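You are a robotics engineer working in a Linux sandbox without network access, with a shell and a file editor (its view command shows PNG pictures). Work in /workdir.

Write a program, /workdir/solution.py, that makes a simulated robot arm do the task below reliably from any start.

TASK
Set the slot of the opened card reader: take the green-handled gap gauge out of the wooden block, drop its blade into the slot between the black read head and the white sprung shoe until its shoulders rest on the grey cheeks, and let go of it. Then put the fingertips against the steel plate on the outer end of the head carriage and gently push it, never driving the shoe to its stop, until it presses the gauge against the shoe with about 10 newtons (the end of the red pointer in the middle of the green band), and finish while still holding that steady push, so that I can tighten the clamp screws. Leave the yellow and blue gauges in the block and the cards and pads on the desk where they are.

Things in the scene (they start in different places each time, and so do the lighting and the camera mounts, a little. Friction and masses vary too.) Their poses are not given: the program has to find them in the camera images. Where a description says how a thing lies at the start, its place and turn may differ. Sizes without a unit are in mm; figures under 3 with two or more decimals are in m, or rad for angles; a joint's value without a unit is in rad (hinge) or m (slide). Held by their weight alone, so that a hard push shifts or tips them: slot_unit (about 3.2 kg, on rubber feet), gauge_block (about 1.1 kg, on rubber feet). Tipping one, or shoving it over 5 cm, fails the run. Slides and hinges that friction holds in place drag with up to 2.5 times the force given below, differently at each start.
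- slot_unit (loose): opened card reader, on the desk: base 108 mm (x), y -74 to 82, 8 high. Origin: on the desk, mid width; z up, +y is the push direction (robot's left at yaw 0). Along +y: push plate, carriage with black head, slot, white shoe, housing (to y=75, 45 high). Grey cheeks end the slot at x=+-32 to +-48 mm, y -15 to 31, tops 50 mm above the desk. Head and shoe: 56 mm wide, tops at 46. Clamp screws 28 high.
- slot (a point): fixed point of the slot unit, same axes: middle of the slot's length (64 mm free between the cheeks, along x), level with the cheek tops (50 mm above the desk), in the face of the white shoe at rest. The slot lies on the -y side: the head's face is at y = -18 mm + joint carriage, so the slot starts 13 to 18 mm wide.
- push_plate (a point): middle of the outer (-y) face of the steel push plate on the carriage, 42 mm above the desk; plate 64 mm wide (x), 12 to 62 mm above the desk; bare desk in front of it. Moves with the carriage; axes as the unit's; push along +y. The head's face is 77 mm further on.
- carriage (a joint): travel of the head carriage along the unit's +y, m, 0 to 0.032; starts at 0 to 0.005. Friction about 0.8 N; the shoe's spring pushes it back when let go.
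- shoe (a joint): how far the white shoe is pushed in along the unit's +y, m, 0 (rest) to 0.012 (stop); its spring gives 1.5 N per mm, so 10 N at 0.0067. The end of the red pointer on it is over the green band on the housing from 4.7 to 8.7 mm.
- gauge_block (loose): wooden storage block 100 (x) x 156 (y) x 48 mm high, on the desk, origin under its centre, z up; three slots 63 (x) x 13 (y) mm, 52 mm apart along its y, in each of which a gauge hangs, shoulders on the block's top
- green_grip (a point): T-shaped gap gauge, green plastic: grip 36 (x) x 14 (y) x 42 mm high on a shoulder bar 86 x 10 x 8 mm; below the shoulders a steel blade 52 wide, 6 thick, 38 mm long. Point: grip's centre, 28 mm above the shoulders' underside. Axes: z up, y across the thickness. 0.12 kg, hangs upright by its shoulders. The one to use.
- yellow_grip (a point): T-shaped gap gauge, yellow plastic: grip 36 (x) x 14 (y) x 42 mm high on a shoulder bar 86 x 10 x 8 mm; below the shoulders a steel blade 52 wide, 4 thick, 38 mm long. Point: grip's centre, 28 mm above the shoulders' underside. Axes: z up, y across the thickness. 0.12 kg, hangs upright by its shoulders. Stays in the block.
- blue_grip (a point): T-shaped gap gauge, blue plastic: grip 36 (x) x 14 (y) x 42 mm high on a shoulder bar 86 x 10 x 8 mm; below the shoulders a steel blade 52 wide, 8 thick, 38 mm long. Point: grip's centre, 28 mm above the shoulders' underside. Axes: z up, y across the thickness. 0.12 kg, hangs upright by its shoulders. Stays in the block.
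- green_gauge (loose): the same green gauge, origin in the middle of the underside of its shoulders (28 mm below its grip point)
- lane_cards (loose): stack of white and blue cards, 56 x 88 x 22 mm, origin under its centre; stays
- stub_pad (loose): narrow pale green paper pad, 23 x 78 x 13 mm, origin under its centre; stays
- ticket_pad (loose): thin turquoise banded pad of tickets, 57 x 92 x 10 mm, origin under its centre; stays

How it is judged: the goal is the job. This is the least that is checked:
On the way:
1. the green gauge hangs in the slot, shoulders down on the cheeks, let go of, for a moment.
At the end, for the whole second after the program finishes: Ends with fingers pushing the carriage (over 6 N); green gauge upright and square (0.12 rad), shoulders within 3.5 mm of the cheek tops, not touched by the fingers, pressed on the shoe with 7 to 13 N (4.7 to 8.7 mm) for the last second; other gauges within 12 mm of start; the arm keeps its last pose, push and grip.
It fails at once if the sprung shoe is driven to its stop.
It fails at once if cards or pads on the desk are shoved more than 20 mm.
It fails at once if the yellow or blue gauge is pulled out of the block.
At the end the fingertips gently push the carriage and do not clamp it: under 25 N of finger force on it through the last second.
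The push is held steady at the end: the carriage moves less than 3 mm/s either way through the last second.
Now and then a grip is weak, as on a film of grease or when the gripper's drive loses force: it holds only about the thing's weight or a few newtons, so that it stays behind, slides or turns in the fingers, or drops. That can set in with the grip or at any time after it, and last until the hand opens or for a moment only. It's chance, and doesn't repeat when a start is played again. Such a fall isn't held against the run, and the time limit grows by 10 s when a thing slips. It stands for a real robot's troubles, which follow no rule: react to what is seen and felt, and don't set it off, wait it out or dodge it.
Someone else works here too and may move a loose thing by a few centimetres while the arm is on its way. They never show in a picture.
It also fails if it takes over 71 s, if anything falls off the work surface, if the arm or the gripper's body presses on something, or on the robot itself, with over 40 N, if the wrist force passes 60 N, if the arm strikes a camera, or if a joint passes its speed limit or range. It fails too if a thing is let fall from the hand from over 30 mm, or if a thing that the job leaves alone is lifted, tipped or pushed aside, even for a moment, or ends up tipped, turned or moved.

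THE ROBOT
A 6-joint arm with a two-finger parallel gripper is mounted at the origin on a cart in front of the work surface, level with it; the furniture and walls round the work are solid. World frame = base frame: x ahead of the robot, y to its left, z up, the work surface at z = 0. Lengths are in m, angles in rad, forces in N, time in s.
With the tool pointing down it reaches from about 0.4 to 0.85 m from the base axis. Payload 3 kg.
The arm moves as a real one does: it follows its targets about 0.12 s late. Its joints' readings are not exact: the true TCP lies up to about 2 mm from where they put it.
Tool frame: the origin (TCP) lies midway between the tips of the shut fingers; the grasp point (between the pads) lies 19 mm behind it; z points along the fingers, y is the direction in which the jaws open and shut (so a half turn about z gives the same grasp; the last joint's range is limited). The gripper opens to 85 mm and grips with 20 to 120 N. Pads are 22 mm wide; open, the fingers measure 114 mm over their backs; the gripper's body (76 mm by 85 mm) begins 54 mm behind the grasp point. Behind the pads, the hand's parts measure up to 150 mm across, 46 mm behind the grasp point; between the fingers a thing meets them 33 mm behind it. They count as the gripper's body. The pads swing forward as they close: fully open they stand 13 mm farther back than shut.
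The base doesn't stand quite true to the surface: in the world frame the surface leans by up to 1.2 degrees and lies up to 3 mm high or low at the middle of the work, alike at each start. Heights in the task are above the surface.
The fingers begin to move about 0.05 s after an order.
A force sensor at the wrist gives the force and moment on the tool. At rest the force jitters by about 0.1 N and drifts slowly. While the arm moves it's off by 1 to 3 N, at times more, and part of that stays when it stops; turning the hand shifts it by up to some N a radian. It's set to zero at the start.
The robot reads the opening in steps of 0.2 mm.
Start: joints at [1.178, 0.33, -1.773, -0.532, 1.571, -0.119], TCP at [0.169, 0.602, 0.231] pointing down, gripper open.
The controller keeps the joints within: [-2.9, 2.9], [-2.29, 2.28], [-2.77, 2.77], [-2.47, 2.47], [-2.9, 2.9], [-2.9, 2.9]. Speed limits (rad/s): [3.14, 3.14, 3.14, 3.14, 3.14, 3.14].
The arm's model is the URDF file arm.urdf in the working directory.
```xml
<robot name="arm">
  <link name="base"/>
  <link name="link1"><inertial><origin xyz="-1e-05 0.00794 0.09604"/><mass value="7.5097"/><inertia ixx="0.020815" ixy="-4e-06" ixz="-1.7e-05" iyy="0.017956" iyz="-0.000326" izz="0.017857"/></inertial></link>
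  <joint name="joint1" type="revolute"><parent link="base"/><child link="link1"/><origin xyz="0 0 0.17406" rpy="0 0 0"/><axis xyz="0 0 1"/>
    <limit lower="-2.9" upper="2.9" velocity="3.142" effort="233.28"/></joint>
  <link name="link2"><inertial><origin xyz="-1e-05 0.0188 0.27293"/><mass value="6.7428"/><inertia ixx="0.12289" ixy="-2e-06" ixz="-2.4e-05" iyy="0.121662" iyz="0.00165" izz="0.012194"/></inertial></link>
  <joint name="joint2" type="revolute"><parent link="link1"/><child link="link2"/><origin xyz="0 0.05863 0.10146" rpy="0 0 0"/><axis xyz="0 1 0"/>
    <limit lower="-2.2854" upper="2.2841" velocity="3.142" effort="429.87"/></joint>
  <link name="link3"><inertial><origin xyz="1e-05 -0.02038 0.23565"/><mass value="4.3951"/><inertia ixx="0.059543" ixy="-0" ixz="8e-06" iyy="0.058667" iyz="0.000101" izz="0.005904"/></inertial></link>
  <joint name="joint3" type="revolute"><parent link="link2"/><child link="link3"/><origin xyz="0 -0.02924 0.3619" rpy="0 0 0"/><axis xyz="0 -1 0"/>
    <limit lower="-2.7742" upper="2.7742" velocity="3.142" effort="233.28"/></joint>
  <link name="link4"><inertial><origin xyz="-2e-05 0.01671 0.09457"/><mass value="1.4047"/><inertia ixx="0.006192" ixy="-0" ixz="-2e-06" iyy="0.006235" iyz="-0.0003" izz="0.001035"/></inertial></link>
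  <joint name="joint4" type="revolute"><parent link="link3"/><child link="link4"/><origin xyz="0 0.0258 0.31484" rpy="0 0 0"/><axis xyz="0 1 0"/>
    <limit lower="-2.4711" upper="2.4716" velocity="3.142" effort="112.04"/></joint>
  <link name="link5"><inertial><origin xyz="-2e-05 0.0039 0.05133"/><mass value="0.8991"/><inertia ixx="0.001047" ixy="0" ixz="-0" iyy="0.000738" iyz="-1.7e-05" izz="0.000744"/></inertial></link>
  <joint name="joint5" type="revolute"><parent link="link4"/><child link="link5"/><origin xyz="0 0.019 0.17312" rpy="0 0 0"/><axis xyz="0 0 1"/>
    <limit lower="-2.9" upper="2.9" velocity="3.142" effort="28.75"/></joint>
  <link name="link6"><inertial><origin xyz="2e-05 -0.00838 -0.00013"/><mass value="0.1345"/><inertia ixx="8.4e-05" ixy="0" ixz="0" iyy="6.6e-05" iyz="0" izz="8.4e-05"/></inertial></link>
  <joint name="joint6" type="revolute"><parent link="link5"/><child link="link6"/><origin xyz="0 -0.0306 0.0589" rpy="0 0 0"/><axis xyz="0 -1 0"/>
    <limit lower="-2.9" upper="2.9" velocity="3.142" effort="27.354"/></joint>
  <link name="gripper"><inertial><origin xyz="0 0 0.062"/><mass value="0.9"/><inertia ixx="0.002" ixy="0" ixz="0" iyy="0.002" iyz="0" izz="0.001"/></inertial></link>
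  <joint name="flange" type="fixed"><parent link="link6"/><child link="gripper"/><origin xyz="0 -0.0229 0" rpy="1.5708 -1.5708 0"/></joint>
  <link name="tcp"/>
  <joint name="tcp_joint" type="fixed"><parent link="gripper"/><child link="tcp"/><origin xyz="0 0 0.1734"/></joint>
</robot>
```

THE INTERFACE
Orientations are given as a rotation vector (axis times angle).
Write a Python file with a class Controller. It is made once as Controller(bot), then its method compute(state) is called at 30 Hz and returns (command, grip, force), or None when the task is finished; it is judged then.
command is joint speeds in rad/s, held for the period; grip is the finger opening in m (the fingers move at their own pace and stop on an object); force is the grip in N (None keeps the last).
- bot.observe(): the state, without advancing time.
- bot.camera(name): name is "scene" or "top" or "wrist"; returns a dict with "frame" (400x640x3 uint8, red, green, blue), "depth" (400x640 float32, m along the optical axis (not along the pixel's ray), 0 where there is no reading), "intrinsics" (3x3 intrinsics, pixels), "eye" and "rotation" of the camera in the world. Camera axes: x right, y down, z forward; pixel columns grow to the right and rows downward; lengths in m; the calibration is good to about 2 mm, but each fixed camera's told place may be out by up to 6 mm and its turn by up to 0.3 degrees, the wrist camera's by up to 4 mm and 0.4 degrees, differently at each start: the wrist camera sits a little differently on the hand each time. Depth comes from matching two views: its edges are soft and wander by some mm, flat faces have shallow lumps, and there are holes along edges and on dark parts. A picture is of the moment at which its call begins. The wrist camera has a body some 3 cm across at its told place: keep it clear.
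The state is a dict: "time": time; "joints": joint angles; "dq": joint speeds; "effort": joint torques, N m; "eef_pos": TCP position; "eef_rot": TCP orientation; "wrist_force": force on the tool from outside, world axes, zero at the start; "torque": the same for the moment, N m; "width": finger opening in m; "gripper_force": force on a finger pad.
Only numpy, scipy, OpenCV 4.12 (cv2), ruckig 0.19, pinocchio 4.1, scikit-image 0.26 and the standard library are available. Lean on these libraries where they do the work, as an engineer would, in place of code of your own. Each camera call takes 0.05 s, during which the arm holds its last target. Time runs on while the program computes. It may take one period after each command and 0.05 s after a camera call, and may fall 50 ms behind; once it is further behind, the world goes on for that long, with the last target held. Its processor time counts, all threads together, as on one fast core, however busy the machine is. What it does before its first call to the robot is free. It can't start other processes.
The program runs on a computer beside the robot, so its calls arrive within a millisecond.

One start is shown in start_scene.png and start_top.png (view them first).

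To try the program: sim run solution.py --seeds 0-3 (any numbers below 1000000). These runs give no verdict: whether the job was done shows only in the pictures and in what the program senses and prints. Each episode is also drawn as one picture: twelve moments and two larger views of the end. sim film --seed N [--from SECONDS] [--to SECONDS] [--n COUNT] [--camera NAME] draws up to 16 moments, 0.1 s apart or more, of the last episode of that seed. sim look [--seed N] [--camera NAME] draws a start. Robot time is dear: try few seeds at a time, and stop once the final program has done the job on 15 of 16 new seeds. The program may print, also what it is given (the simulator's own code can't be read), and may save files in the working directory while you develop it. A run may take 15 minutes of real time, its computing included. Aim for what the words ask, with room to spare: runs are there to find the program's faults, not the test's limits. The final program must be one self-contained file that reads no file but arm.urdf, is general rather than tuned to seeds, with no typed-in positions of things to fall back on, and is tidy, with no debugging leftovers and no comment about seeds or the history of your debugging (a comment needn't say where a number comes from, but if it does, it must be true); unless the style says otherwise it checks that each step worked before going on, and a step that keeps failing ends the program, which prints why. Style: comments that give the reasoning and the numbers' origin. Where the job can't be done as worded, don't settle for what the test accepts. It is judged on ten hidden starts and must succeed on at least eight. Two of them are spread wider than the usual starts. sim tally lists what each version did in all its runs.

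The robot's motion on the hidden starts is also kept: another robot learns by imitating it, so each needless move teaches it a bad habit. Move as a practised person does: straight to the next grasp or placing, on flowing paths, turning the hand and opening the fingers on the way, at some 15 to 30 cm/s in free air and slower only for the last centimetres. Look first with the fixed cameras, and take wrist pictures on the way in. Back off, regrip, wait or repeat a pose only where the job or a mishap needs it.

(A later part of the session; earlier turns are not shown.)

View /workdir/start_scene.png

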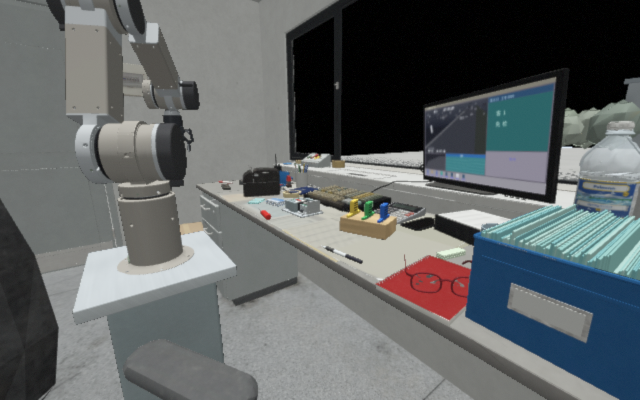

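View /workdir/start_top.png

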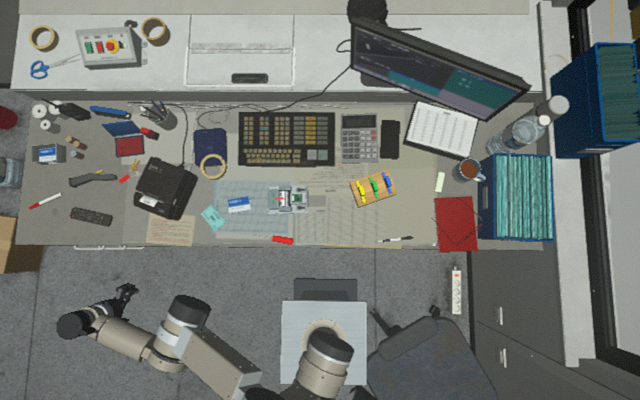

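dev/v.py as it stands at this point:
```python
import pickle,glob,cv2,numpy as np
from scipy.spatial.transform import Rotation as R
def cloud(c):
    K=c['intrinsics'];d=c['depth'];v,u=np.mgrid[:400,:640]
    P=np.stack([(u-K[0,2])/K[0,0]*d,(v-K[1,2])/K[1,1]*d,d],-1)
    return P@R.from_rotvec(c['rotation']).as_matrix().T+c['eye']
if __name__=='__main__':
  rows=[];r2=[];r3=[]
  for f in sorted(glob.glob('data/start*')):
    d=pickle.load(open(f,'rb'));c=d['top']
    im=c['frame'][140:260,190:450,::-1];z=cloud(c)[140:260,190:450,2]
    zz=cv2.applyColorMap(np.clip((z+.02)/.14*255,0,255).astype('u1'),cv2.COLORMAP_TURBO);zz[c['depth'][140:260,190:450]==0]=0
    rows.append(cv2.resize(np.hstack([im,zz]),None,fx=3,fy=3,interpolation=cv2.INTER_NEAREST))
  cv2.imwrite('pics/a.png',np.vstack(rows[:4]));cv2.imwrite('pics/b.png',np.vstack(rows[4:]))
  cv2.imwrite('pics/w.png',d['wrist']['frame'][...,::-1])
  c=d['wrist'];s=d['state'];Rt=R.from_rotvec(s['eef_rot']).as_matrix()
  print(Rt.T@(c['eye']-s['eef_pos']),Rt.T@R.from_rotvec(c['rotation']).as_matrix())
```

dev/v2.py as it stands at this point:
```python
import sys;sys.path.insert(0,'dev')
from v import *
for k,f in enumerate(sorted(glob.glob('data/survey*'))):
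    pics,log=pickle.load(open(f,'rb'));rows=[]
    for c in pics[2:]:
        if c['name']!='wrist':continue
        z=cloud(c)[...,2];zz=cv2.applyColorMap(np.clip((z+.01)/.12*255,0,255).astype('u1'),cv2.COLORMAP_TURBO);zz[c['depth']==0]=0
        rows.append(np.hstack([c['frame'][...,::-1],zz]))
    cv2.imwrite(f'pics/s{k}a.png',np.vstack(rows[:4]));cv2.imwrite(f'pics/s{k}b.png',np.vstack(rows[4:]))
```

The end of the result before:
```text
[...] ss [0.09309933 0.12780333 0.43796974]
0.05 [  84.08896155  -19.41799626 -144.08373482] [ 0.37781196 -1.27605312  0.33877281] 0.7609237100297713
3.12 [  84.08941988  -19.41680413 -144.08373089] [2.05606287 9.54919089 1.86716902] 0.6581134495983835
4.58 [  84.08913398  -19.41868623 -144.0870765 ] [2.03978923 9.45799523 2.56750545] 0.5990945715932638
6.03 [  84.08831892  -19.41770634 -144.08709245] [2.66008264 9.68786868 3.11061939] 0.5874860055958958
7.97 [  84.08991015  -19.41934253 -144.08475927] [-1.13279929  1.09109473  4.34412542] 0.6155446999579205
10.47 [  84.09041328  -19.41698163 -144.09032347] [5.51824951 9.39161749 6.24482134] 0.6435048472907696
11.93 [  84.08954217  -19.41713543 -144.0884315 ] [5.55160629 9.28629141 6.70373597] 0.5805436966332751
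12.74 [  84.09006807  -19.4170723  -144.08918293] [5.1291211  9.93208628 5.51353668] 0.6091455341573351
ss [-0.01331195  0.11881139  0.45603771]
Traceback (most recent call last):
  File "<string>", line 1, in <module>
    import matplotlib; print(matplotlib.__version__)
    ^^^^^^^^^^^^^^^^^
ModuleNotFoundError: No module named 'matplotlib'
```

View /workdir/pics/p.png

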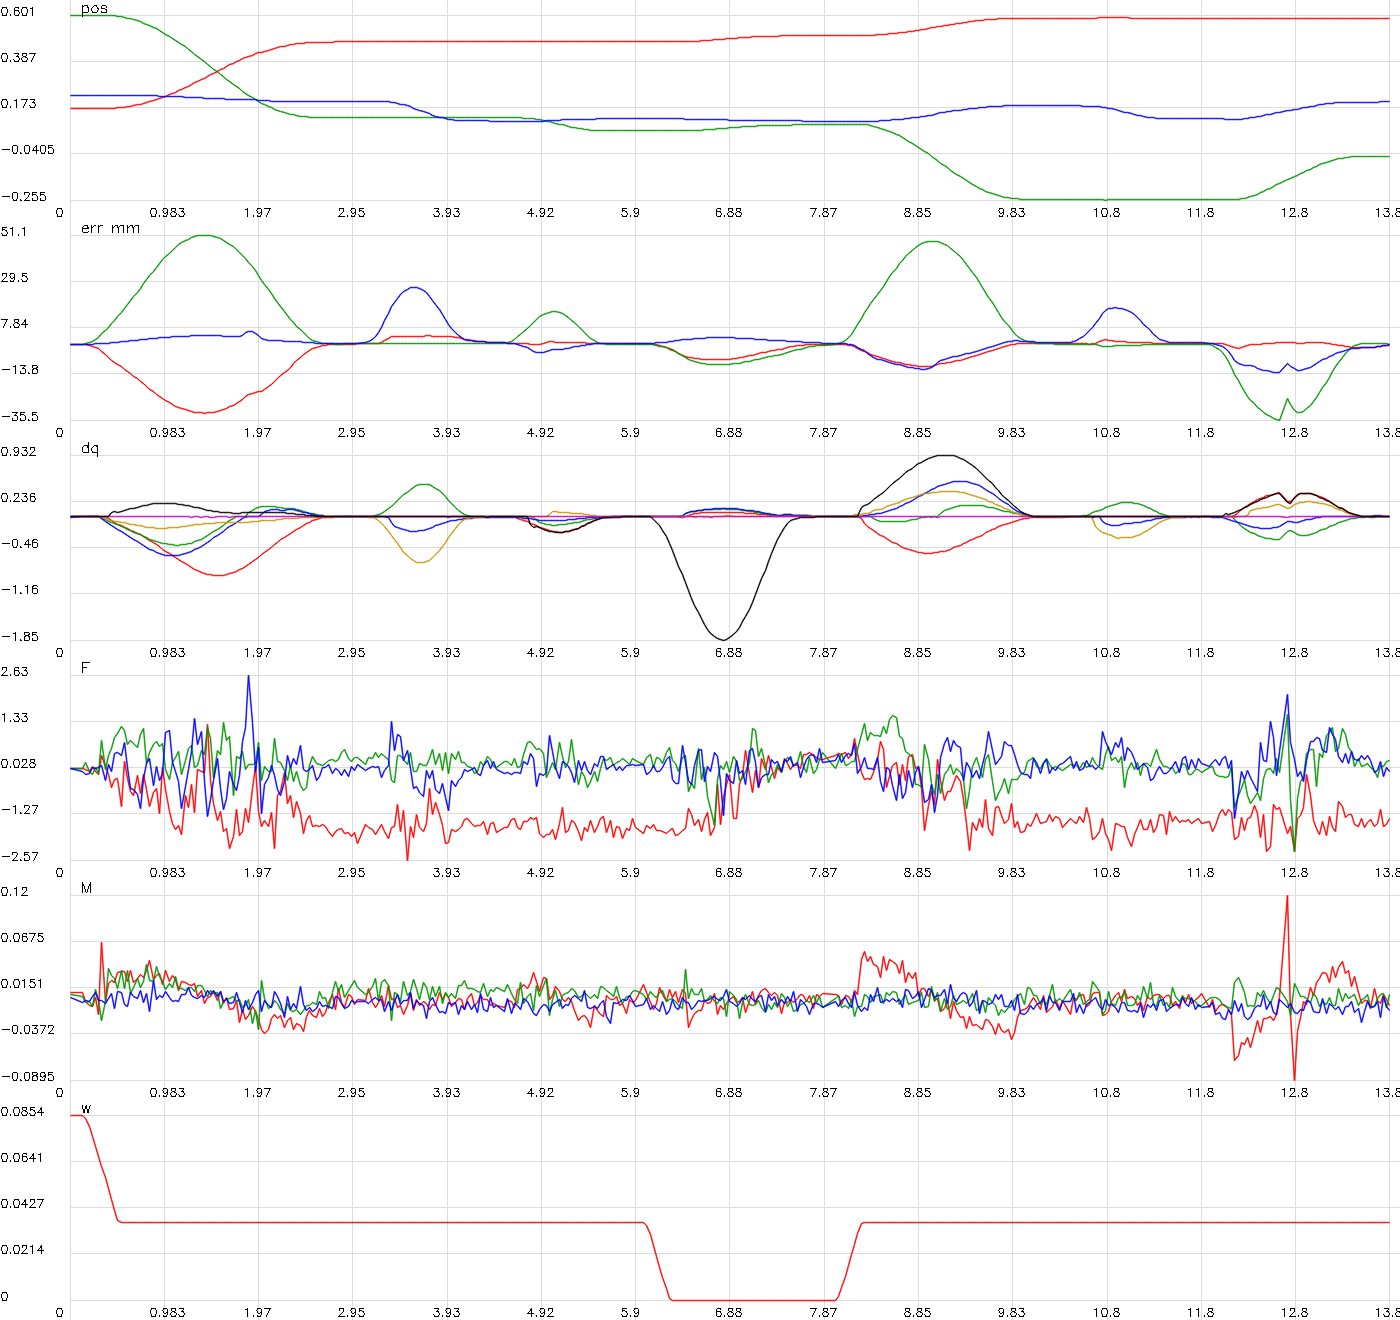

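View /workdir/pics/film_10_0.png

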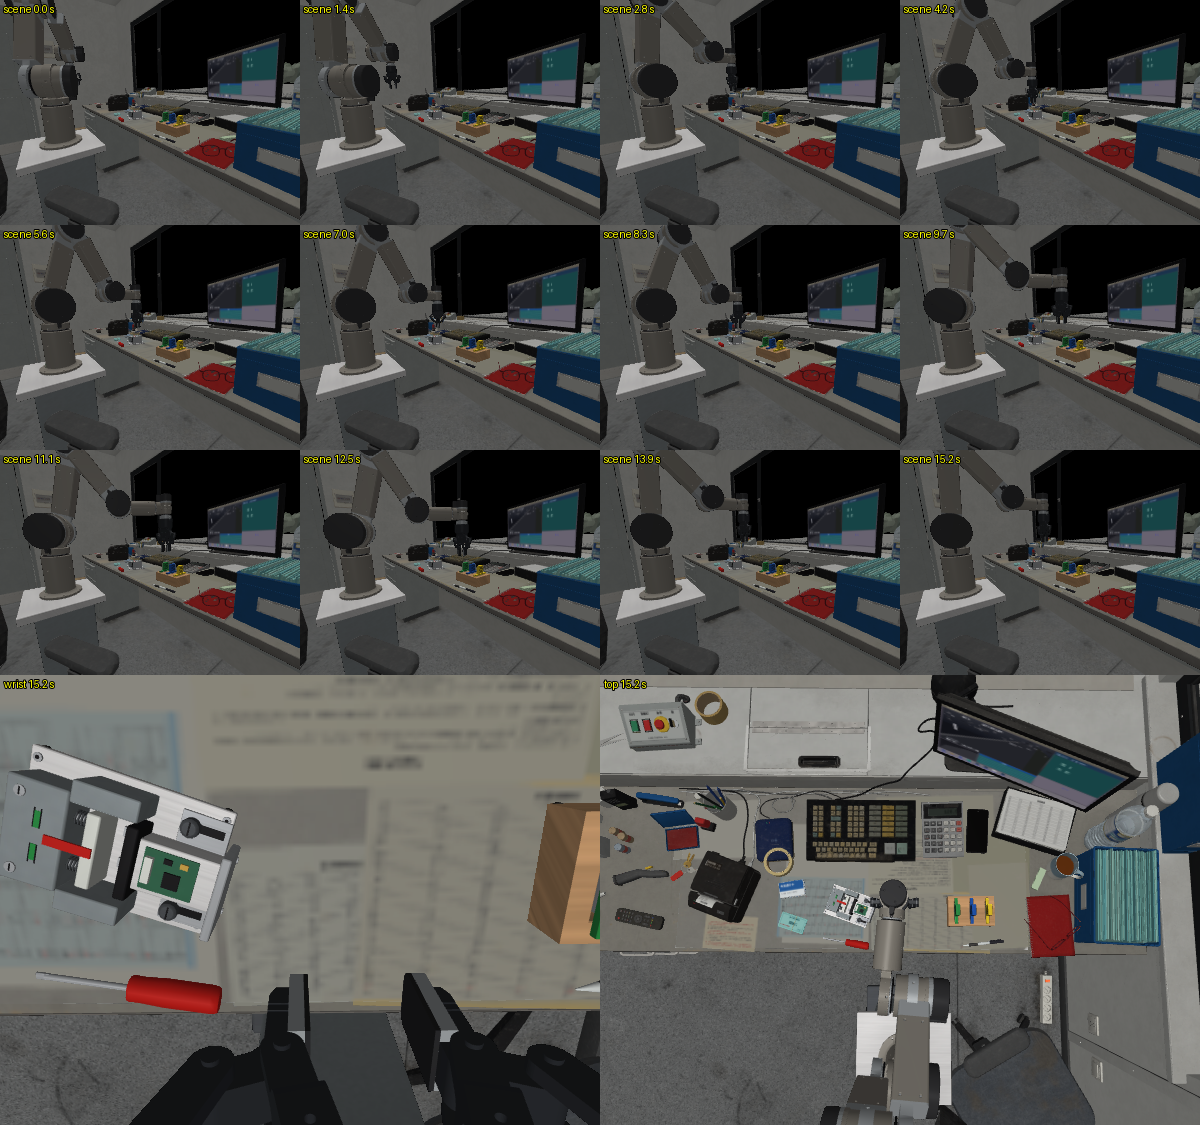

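```bash
cd /workdir; cat > dev/v4.py <<'E'
import sys;sys.path.insert(0,'dev')
from v import *
fs=sorted(glob.glob('data/survey*'))
outs=[]
for f in fs:
  pics,log=pickle.load(open(f,'rb'));c=pics[3]
  P=cloud(c);ok=c['depth']>0;Q=P[(abs(P[...,2])<.015)&ok]
  for _ in range(4):
    A=np.c_[Q[:,:2],np.ones(len(Q))];k=np.linalg.lstsq(A,Q[:,2])[0];r=Q[:,2]-A@k;Q=Q[abs(r)<2.*r.std()]
  h=P[...,2]-P[...,:2]@k[:2]-k[2]
  m=(ok&(h>.0485)&(h<.052)).astype('u1');m=cv2.morphologyEx(cv2.morphologyEx(m,cv2.MORPH_CLOSE,np.ones((3,3))),cv2.MORPH_OPEN,np.ones((9,9)))
  n,l,st,_=cv2.connectedComponentsWithStats(m);ii=np.argsort(-st[1:,4])[:2]+1
  cs=[np.array(cv2.minAreaRect((P[(l==i)&ok][:,:2]*1e3).astype('f4'))[0])/1e3 for i in ii];cs.sort(key=lambda a:a[0])
  ex=cs[1]-cs[0];print(np.linalg.norm(ex));ex/=np.linalg.norm(ex);ey=np.array([-ex[1],ex[0]]);o=(cs[0]+cs[1])/2-.008*ey
  S=5
  xs=np.arange(-60,60,1/S)*1e-3;ys=np.arange(-110,80,1/S)*1e-3;Y,X=np.meshgrid(ys,xs)
  xy=o+X[...,None]*ex+Y[...,None]*ey;W=np.dstack([xy,xy@k[:2]+k[2]+.046])
  C=(W-c['eye'])@R.from_rotvec(c['rotation']).as_matrix();uv=(C/C[...,2:])@c['intrinsics'].T
  im=cv2.remap(c['frame'][...,::-1],uv[...,0].astype('f4'),uv[...,1].astype('f4'),cv2.INTER_CUBIC);im=cv2.convertScaleAbs(im,alpha=1.5)
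  L=np.c_[(P[ok][:,:2]-o)@ex,(P[ok][:,:2]-o)@ey,h[ok]]*1e3
  from scipy.spatial import cKDTree
  Ls=L[L[:,2]<70];d,i=cKDTree(Ls[:,:2]).query(np.c_[X.ravel(),Y.ravel()]*1e3);H=Ls[i,2].reshape(X.shape)
  hh=cv2.applyColorMap(np.clip(H/65*255,0,255).astype('u1'),cv2.COLORMAP_TURBO);hh[d.reshape(X.shape)>1]=0
  for a in (im,hh):
    for v in range(-110,80,10): cv2.line(a,((v+110)*S,0),((v+110)*S,600),(255,255,0) if v else (0,0,255),1);cv2.putText(a,str(v),((v+110)*S,12),0,.4,(0,255,255))
    for v in range(-60,60,10): cv2.line(a,(0,(v+60)*S),(950,(v+60)*S),(255,255,0) if v else (0,0,255),1);cv2.putText(a,str(v),(0,(v+60)*S),0,.4,(0,255,255))
  outs.append(np.hstack([im,hh]))
  for x in (0,12,40): print(x,[(y,round(H[(x+60)*S,(y+110)*S])) for y in range(-100,76,2)])
cv2.imwrite('pics/o.png',np.vstack(outs))
E
python3 dev/v4.py
```

View /workdir/pics/o.png

```text
0.07881266660007792
0 [(-100, 25), (-98, 29), (-96, 29), (-94, 31), (-92, 40), (-90, 40), (-88, 46), (-86, 51), (-84, 54), (-82, 59), (-80, 61), (-78, 62), (-76, 43), (-74, 37), (-72, 38), (-70, 37), (-68, 38), (-66, 39), (-64, 38), (-62, 38), (-60, 38), (-58, 39), (-56, 38), (-54, 38), (-52, 38), (-50, 39), (-48, 41), (-46, 40), (-44, 41), (-42, 40), (-40, 40), (-38, 41), (-36, 39), (-34, 39), (-32, 39), (-30, 39), (-28, 40), (-26, 43), (-24, 44), (-22, 44), (-20, 37), (-18, 37), (-16, 40), (-14, 44), (-12, 46), (-10, 44), (-8, 45), (-6, 44), (-4, 17), (-2, 7), (0, 8), (2, 7), (4, 7), (6, 7), (8, 6), (10, 14), (12, 46), (14, 46), (16, 47), (18, 46), (20, 46), (22, 47), (24, 47), (26, 48), (28, 7), (30, 47), (32, 31), (34, 47), (36, 46), (38, 47), (40, 46), (42, 48), (44, 47), (46, 45), (48, 45), (50, 44), (52, 43), (54, 44), (56, 45), (58, 44), (60, 45), (62, 45), (64, 45), (66, 45), (68, 44), (70, 44), (72, 44), (74, 41)]
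12 [(-100, 26), (-98, 26), (-96, 30), (-94, 37), (-92, 42), (-90, 42), (-88, 50), (-86, 53), (-84, 55), (-82, 59), (-80, 61), (-78, 59), (-76, 59), (-74, 39), (-72, 37), (-70, 38), (-68, 35), (-66, 37), (-64, 38), (-62, 37), (-60, 38), (-58, 38), (-56, 39), (-54, 39), (-52, 40), (-50, 40), (-48, 40), (-46, 39), (-44, 37), (-42, 38), (-40, 39), (-38, 41), (-36, 40), (-34, 38), (-32, 39), (-30, 38), (-28, 38), (-26, 38), (-24, 38), (-22, 39), (-20, 37), (-18, 37), (-16, 37), (-14, 45), (-12, 45), (-10, 45), (-8, 45), (-6, 43), (-4, 11), (-2, 10), (0, 11), (2, 10), (4, 10), (6, 8), (8, 8), (10, 24), (12, 45), (14, 44), (16, 45), (18, 45), (20, 40), (22, 31), (24, 23), (26, 21), (28, 23), (30, 20), (32, 25), (34, 43), (36, 44), (38, 44), (40, 44), (42, 44), (44, 43), (46, 44), (48, 45), (50, 45), (52, 45), (54, 45), (56, 44), (58, 44), (60, 44), (62, 44), (64, 45), (66, 44), (68, 45), (70, 45), (72, 44), (74, 43)]
40 [(-100, 1), (-98, -1), (-96, 0), (-94, 1), (-92, 0), (-90, 0), (-88, 0), (-86, -1), (-84, 0), (-82, -1), (-80, 0), (-78, 1), (-76, 4), (-74, 7), (-72, 12), (-70, 13), (-68, 14), (-66, 15), (-64, 14), (-62, 15), (-60, 14), (-58, 13), (-56, 15), (-54, 15), (-52, 18), (-50, 22), (-48, 25), (-46, 27), (-44, 26), (-42, 26), (-40, 15), (-38, 15), (-36, 14), (-34, 12), (-32, 6), (-30, 8), (-28, 6), (-26, 7), (-24, 7), (-22, 6), (-20, 9), (-18, 21), (-16, 34), (-14, 47), (-12, 48), (-10, 50), (-8, 48), (-6, 49), (-4, 50), (-2, 50), (0, 49), (2, 48), (4, 49), (6, 49), (8, 49), (10, 49), (12, 49), (14, 48), (16, 49), (18, 49), (20, 49), (22, 50), (24, 49), (26, 49), (28, 49), (30, 47), (32, 38), (34, 19), (36, 13), (38, 8), (40, 8), (42, 7), (44, 8), (46, 8), (48, 8), (50, 7), (52, 7), (54, 9), (56, 7), (58, 6), (60, 7), (62, 7), (64, 7), (66, 7), (68, 6), (70, 6), (72, 7), (74, 7)]
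0.07992173226466469
0 [(-100, 41), (-98, 41), (-96, 45), (-94, 51), (-92, 51), (-90, 53), (-88, 55), (-86, 58), (-84, 60), (-82, 62), (-80, 61), (-78, 50), (-76, 38), (-74, 38), (-72, 38), (-70, 37), (-68, 38), (-66, 37), (-64, 37), (-62, 38), (-60, 39), (-58, 39), (-56, 39), (-54, 39), (-52, 39), (-50, 41), (-48, 42), (-46, 41), (-44, 41), (-42, 41), (-40, 40), (-38, 39), (-36, 40), (-34, 39), (-32, 40), (-30, 42), (-28, 44), (-26, 44), (-24, 41), (-22, 39), (-20, 38), (-18, 42), (-16, 44), (-14, 46), (-12, 45), (-10, 45), (-8, 8), (-6, 7), (-4, 7), (-2, 7), (0, 7), (2, 8), (4, 16), (6, 22), (8, 32), (10, 39), (12, 46), (14, 48), (16, 47), (18, 46), (20, 47), (22, 7), (24, 47), (26, 48), (28, 7), (30, 48), (32, 33), (34, 46), (36, 48), (38, 48), (40, 47), (42, 47), (44, 47), (46, 43), (48, 44), (50, 44), (52, 45), (54, 44), (56, 45), (58, 43), (60, 44), (62, 46), (64, 45), (66, 44), (68, 44), (70, 45), (72, 45), (74, 45)]
12 [(-100, 35), (-98, 42), (-96, 49), (-94, 49), (-92, 49), (-90, 55), (-88, 55), (-86, 58), (-84, 61), (-82, 61), (-80, 61), (-78, 38), (-76, 38), (-74, 38), (-72, 38), (-70, 37), (-68, 38), (-66, 37), (-64, 37), (-62, 38), (-60, 38), (-58, 40), (-56, 39), (-54, 40), (-52, 38), (-50, 41), (-48, 40), (-46, 40), (-44, 38), (-42, 39), (-40, 40), (-38, 40), (-36, 40), (-34, 38), (-32, 39), (-30, 39), (-28, 39), (-26, 40), (-24, 38), (-22, 39), (-20, 38), (-18, 42), (-16, 45), (-14, 47), (-12, 46), (-10, 46), (-8, 43), (-6, 10), (-4, 10), (-2, 10), (0, 11), (2, 11), (4, 17), (6, 22), (8, 33), (10, 39), (12, 46), (14, 45), (16, 45), (18, 45), (20, 36), (22, 28), (24, 26), (26, 25), (28, 26), (30, 27), (32, 34), (34, 44), (36, 44), (38, 45), (40, 43), (42, 45), (44, 45), (46, 46), (48, 44), (50, 45), (52, 44), (54, 44), (56, 44), (58, 44), (60, 44), (62, 45), (64, 46), (66, 46), (68, 45), (70, 45), (72, 44), (74, 43)]
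40 [(-100, 0), (-98, 0), (-96, 0), (-94, 0), (-92, 0), (-90, -1), (-88, -1), (-86, 0), (-84, 0), (-82, 1), (-80, 2), (-78, 6), (-76, 10), (-74, 12), (-72, 14), (-70, 14), (-68, 15), (-66, 14), (-64, 13), (-62, 14), (-60, 14), (-58, 15), (-56, 14), (-54, 15), (-52, 19), (-50, 22), (-48, 25), (-46, 27), (-44, 27), (-42, 28), (-40, 14), (-38, 15), (-36, 14), (-34, 7), (-32, 8), (-30, 7), (-28, 10), (-26, 15), (-24, 21), (-22, 27), (-20, 33), (-18, 41), (-16, 43), (-14, 49), (-12, 50), (-10, 50), (-8, 50), (-6, 49), (-4, 50), (-2, 50), (0, 49), (2, 48), (4, 50), (6, 50), (8, 50), (10, 49), (12, 51), (14, 49), (16, 51), (18, 50), (20, 50), (22, 50), (24, 50), (26, 49), (28, 49), (30, 49), (32, 10), (34, 7), (36, 7), (38, 7), (40, 7), (42, 9), (44, 7), (46, 8), (48, 7), (50, 6), (52, 9), (54, 8), (56, 8), (58, 8), (60, 8), (62, 7), (64, 7), (66, 7), (68, 8), (70, 8), (72, 9), (74, 6)]
```

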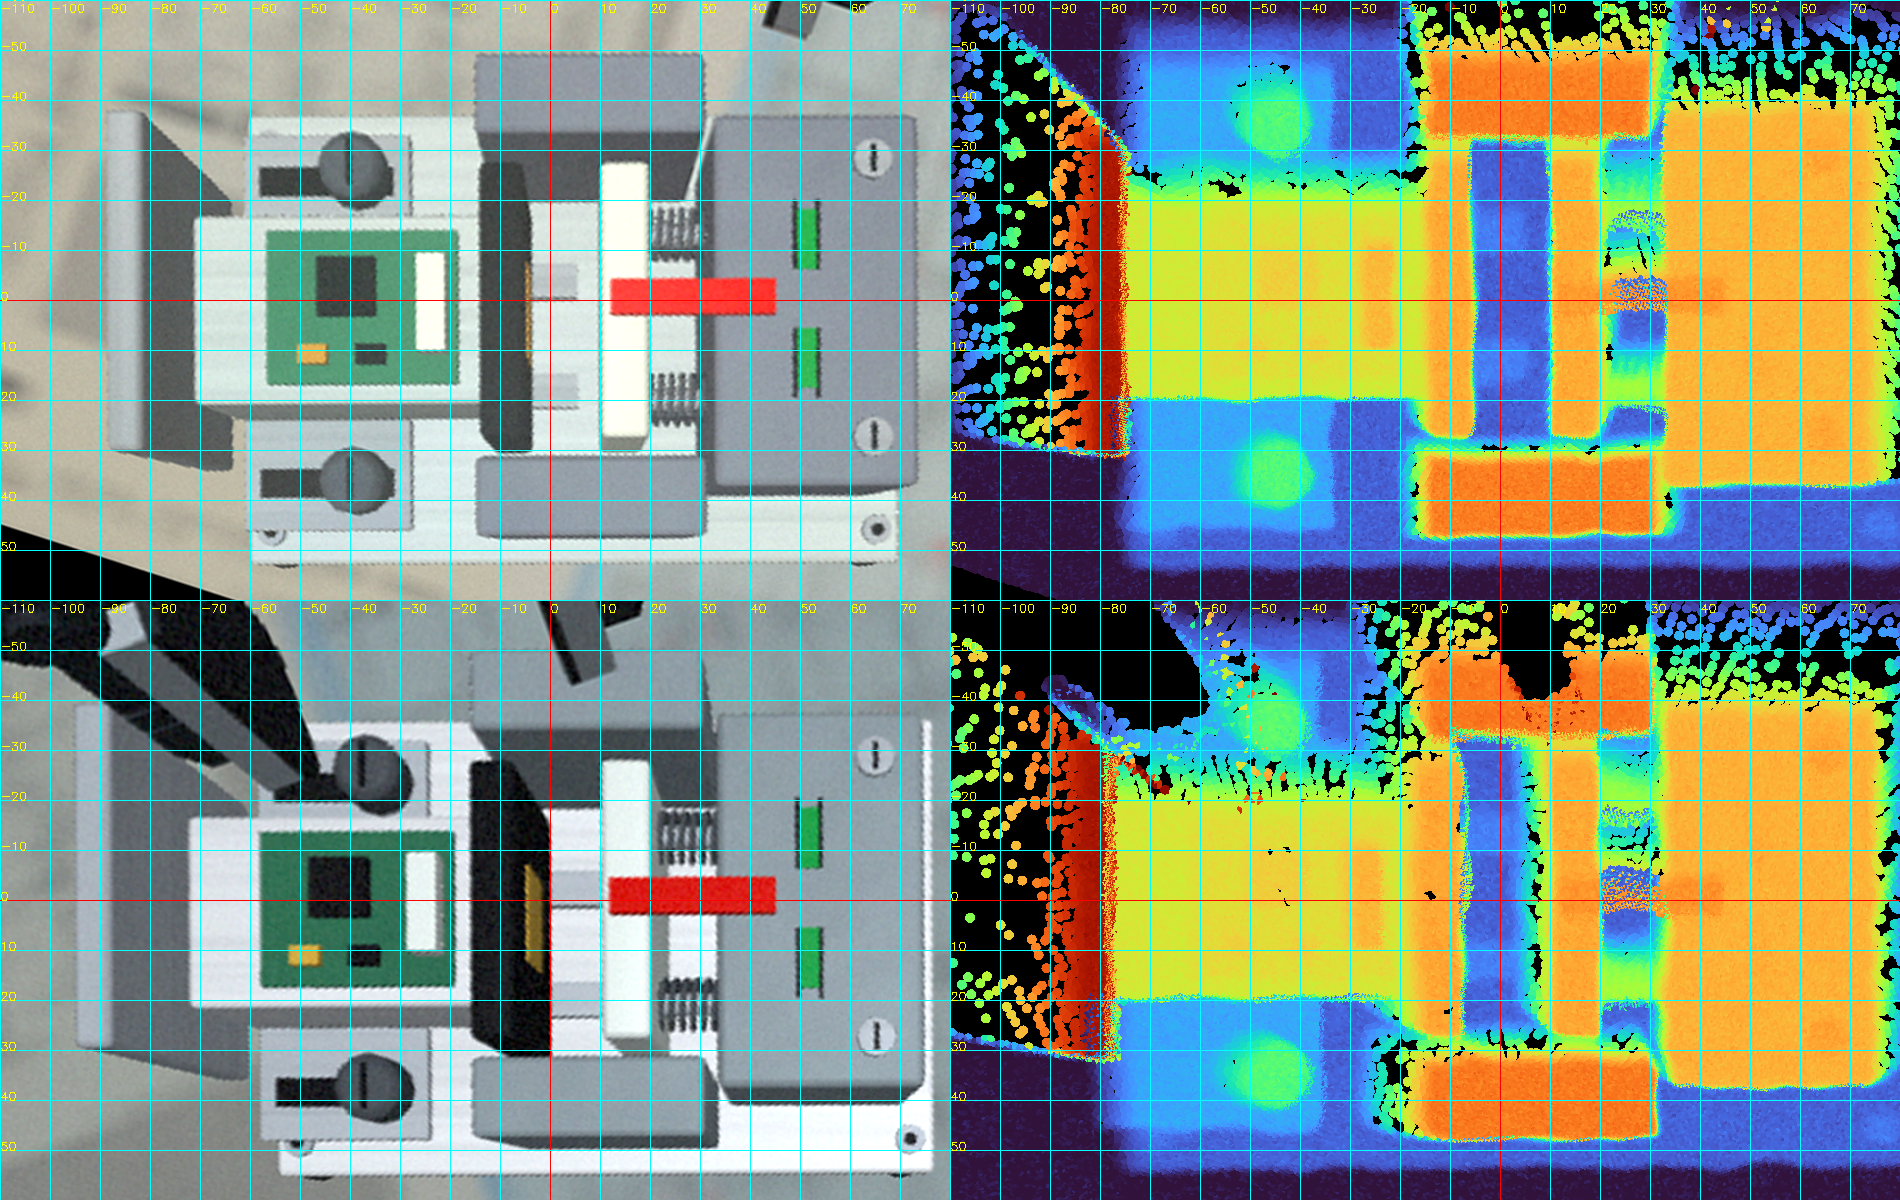

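```bash
cd /workdir; cat > dev/v5.py <<'E'
import sys;sys.path.insert(0,'dev')
from v import *
rows=[]
for f in sorted(glob.glob('data/start*'))[:6]:
    d=pickle.load(open(f,'rb'));c=d['wrist'];s=d['state'];Rt=R.from_rotvec(s['eef_rot']).as_matrix()
    L=(cloud(c)-s['eef_pos'])@Rt*1e3
    im=cv2.convertScaleAbs(c['frame'][...,::-1],alpha=1.5)
    x=cv2.applyColorMap(np.clip((L[...,0]+15)/35*255,0,255).astype('u1'),cv2.COLORMAP_TURBO);x[(c['depth']==0)|(c['depth']>.25)]=0
    rows.append(cv2.resize(np.hstack([a[270:380,u:u+w] for a in (im,x) for u,w in((190,90),(470,110))]),None,fx=3,fy=3,interpolation=cv2.INTER_NEAREST))
    m=(c['depth']>0)&(L[...,2]<0)&(L[...,2]>-42)&(L[...,0]>4)
    for sg in(-1,1):
        Q=L[m&(L[...,1]*sg>0)];print(len(Q),np.percentile(Q,[2,50,98],axis=0).T.round(1).tolist())
cv2.imwrite('pics/f.png',np.vstack(rows))
E
python3 dev/v5.py
```

View /workdir/pics/f.png

```text
1156 [[4.5, 10.4, 12.0], [-54.7, -46.4, -42.1], [-41.6, -33.8, -18.6]]
1447 [[4.4, 9.9, 11.9], [42.4, 44.2, 56.0], [-41.7, -33.2, -18.6]]
1076 [[4.1, 7.9, 9.0], [-53.3, -45.1, -41.0], [-41.7, -33.1, -19.1]]
1217 [[4.1, 7.7, 8.9], [44.1, 46.6, 56.5], [-41.6, -32.6, -18.5]]
982 [[4.1, 7.5, 8.6], [-53.8, -45.3, -41.7], [-41.5, -32.1, -19.1]]
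997 [[4.1, 7.1, 8.1], [42.9, 45.7, 53.6], [-41.6, -32.1, -18.9]]
1163 [[4.4, 8.8, 10.1], [-57.5, -49.0, -44.7], [-41.7, -33.5, -20.2]]
1398 [[4.2, 8.5, 10.3], [39.7, 42.1, 52.9], [-41.7, -32.6, -18.6]]
1467 [[4.7, 11.6, 14.0], [-54.5, -45.6, -41.3], [-41.6, -31.4, -15.5]]
1855 [[4.3, 10.9, 13.8], [43.4, 44.8, 58.5], [-41.4, -30.9, -14.9]]
1251 [[4.9, 9.7, 11.2], [-56.4, -48.0, -43.3], [-41.7, -33.1, -18.4]]
1419 [[4.4, 10.0, 11.8], [41.1, 43.1, 55.1], [-41.7, -33.3, -17.8]]
```

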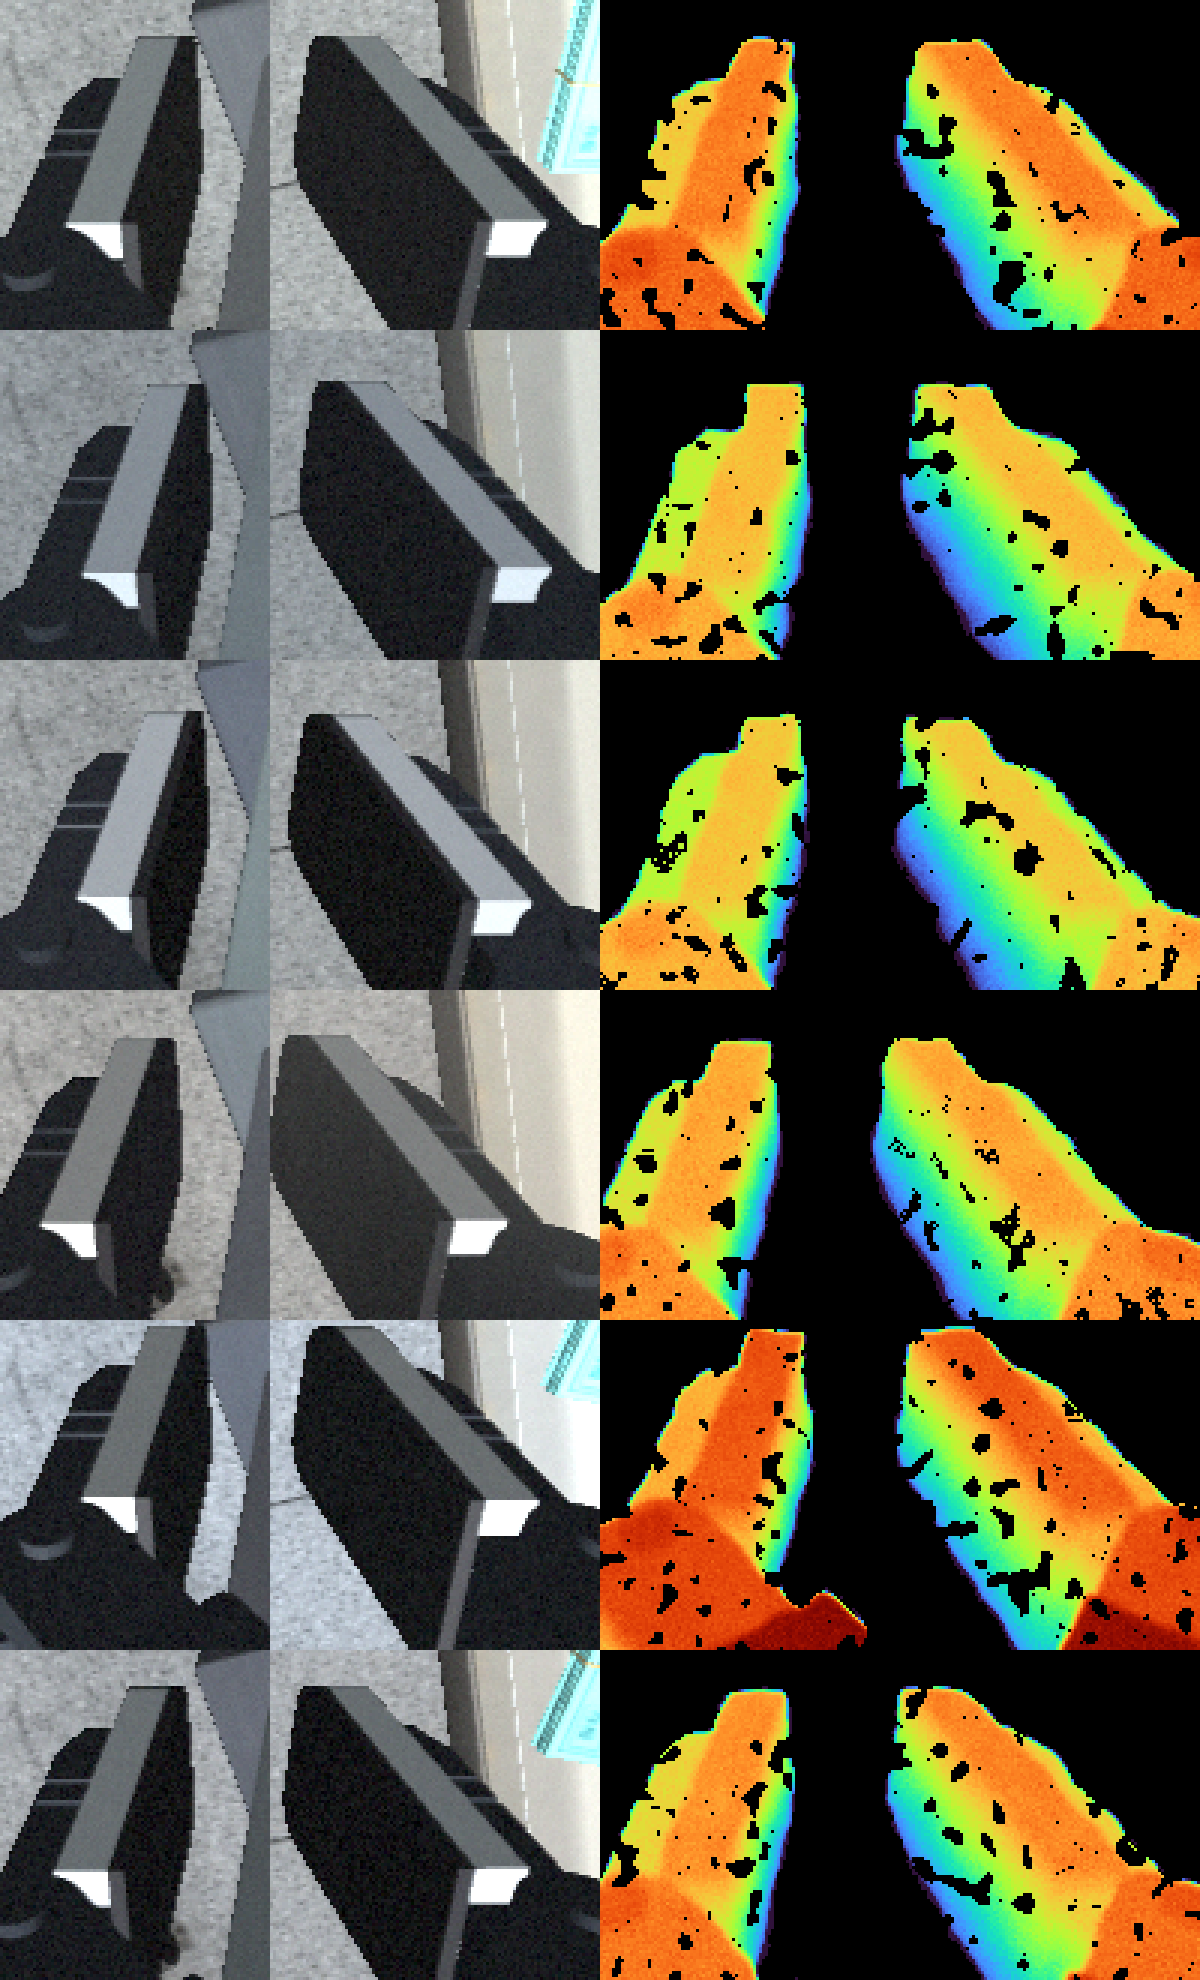

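```bash
cd /workdir; cat > dev/v6.py <<'E'
import sys;sys.path.insert(0,'dev')
from v import *
def cal(c,s):
    Rt=R.from_rotvec(s['eef_rot']).as_matrix();w=s['width']*1e3
    L=((cloud(c)-s['eef_pos'])@Rt*1e3)[c['depth']>0]
    L=L[(L[:,2]<8)&(L[:,2]>-38)&(abs(L[:,0])<20)&(abs(abs(L[:,1])-w/2)<12)]
    x=np.percentile(L[:,0],85)
    inner=L[(L[:,0]<x-4)&(L[:,0]>x-14)&(abs(abs(L[:,1])-w/2)<6)]
    y=[np.median(inner[inner[:,1]*g>0,1]) for g in(-1,1)]
    fr=L[L[:,0]>x-1.5]
    y2=[np.median(fr[fr[:,1]*g>0,1]) for g in(-1,1)]
    print(round(w,1),np.round([x,np.mean(y),y[1]-y[0],np.mean(y2),y2[1]-y2[0],np.percentile(fr[:,2],99)],1))
for f in sorted(glob.glob('data/start*')):
    d=pickle.load(open(f,'rb'));cal(d['wrist'],d['state'])
for f in sorted(glob.glob('data/survey*')):
    print()
    for c in pickle.load(open(f,'rb'))[0]:
        if c['name']=='wrist':cal(c,c['state'])
E
python3 dev/v6.py 2>/dev/null
```

```text
85.4 [ 11.3   0.3  85.3   0.   90.6 -21.5]
85.4 [  8.2   1.8  85.9   1.4  91.  -19.7]
85.4 [  7.6   0.8  85.1   0.5  91.  -19.2]
85.4 [  9.4  -2.5  85.2  -2.7  90.6 -20.2]
85.4 [ 13.2   1.3  85.6   1.2  91.3 -17.2]
85.4 [ 10.8  -0.9  85.3  -1.2  90.6 -20.5]
85.4 [ 11.2   0.4  85.4   0.   91.1 -15.7]
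85.4 [ 10.9   1.4  85.1   1.4  91.  -21.3]

85.4 [  9.4  -2.5  85.2  -2.9  90.6 -20.1]
36.0 [ 9.6 -2.8 36.6 -2.8 42.3 -8.7]
36.0 [ 9.6 -2.7 36.4 -2.7 42.4 -8.5]
36.0 [ 9.6 -2.8 36.4 -3.  42.3 -8.2]
0.0 [ 9.6  0.7  8.6 -1.4  6.7 -7.9]
36.0 [ 9.6 -2.8 36.5 -2.9 42.5 -8.8]
36.0 [ 9.6 -2.8 36.6 -2.8 42.4 -7.8]
36.0 [ 9.6 -2.8 36.3 -2.9 42.1 -8.6]

85.4 [  8.2   1.8  85.8   1.5  91.2 -19.4]
36.0 [ 8.5  1.6 36.5  1.3 42.5 -8.3]
36.0 [ 8.5  1.7 36.2  1.3 42.7 -7.7]
36.0 [ 8.4  1.6 36.4  1.3 42.5 -8.3]
0.0 [ 8.6 -0.8  9.   0.8  6.8 -7.5]
36.0 [ 8.4  1.5 36.5  1.3 42.6 -8.1]
36.0 [ 8.4  1.7 36.5  1.4 42.7 -8.1]
36.0 [ 8.5  1.6 36.4  1.3 43.  -8.7]
```

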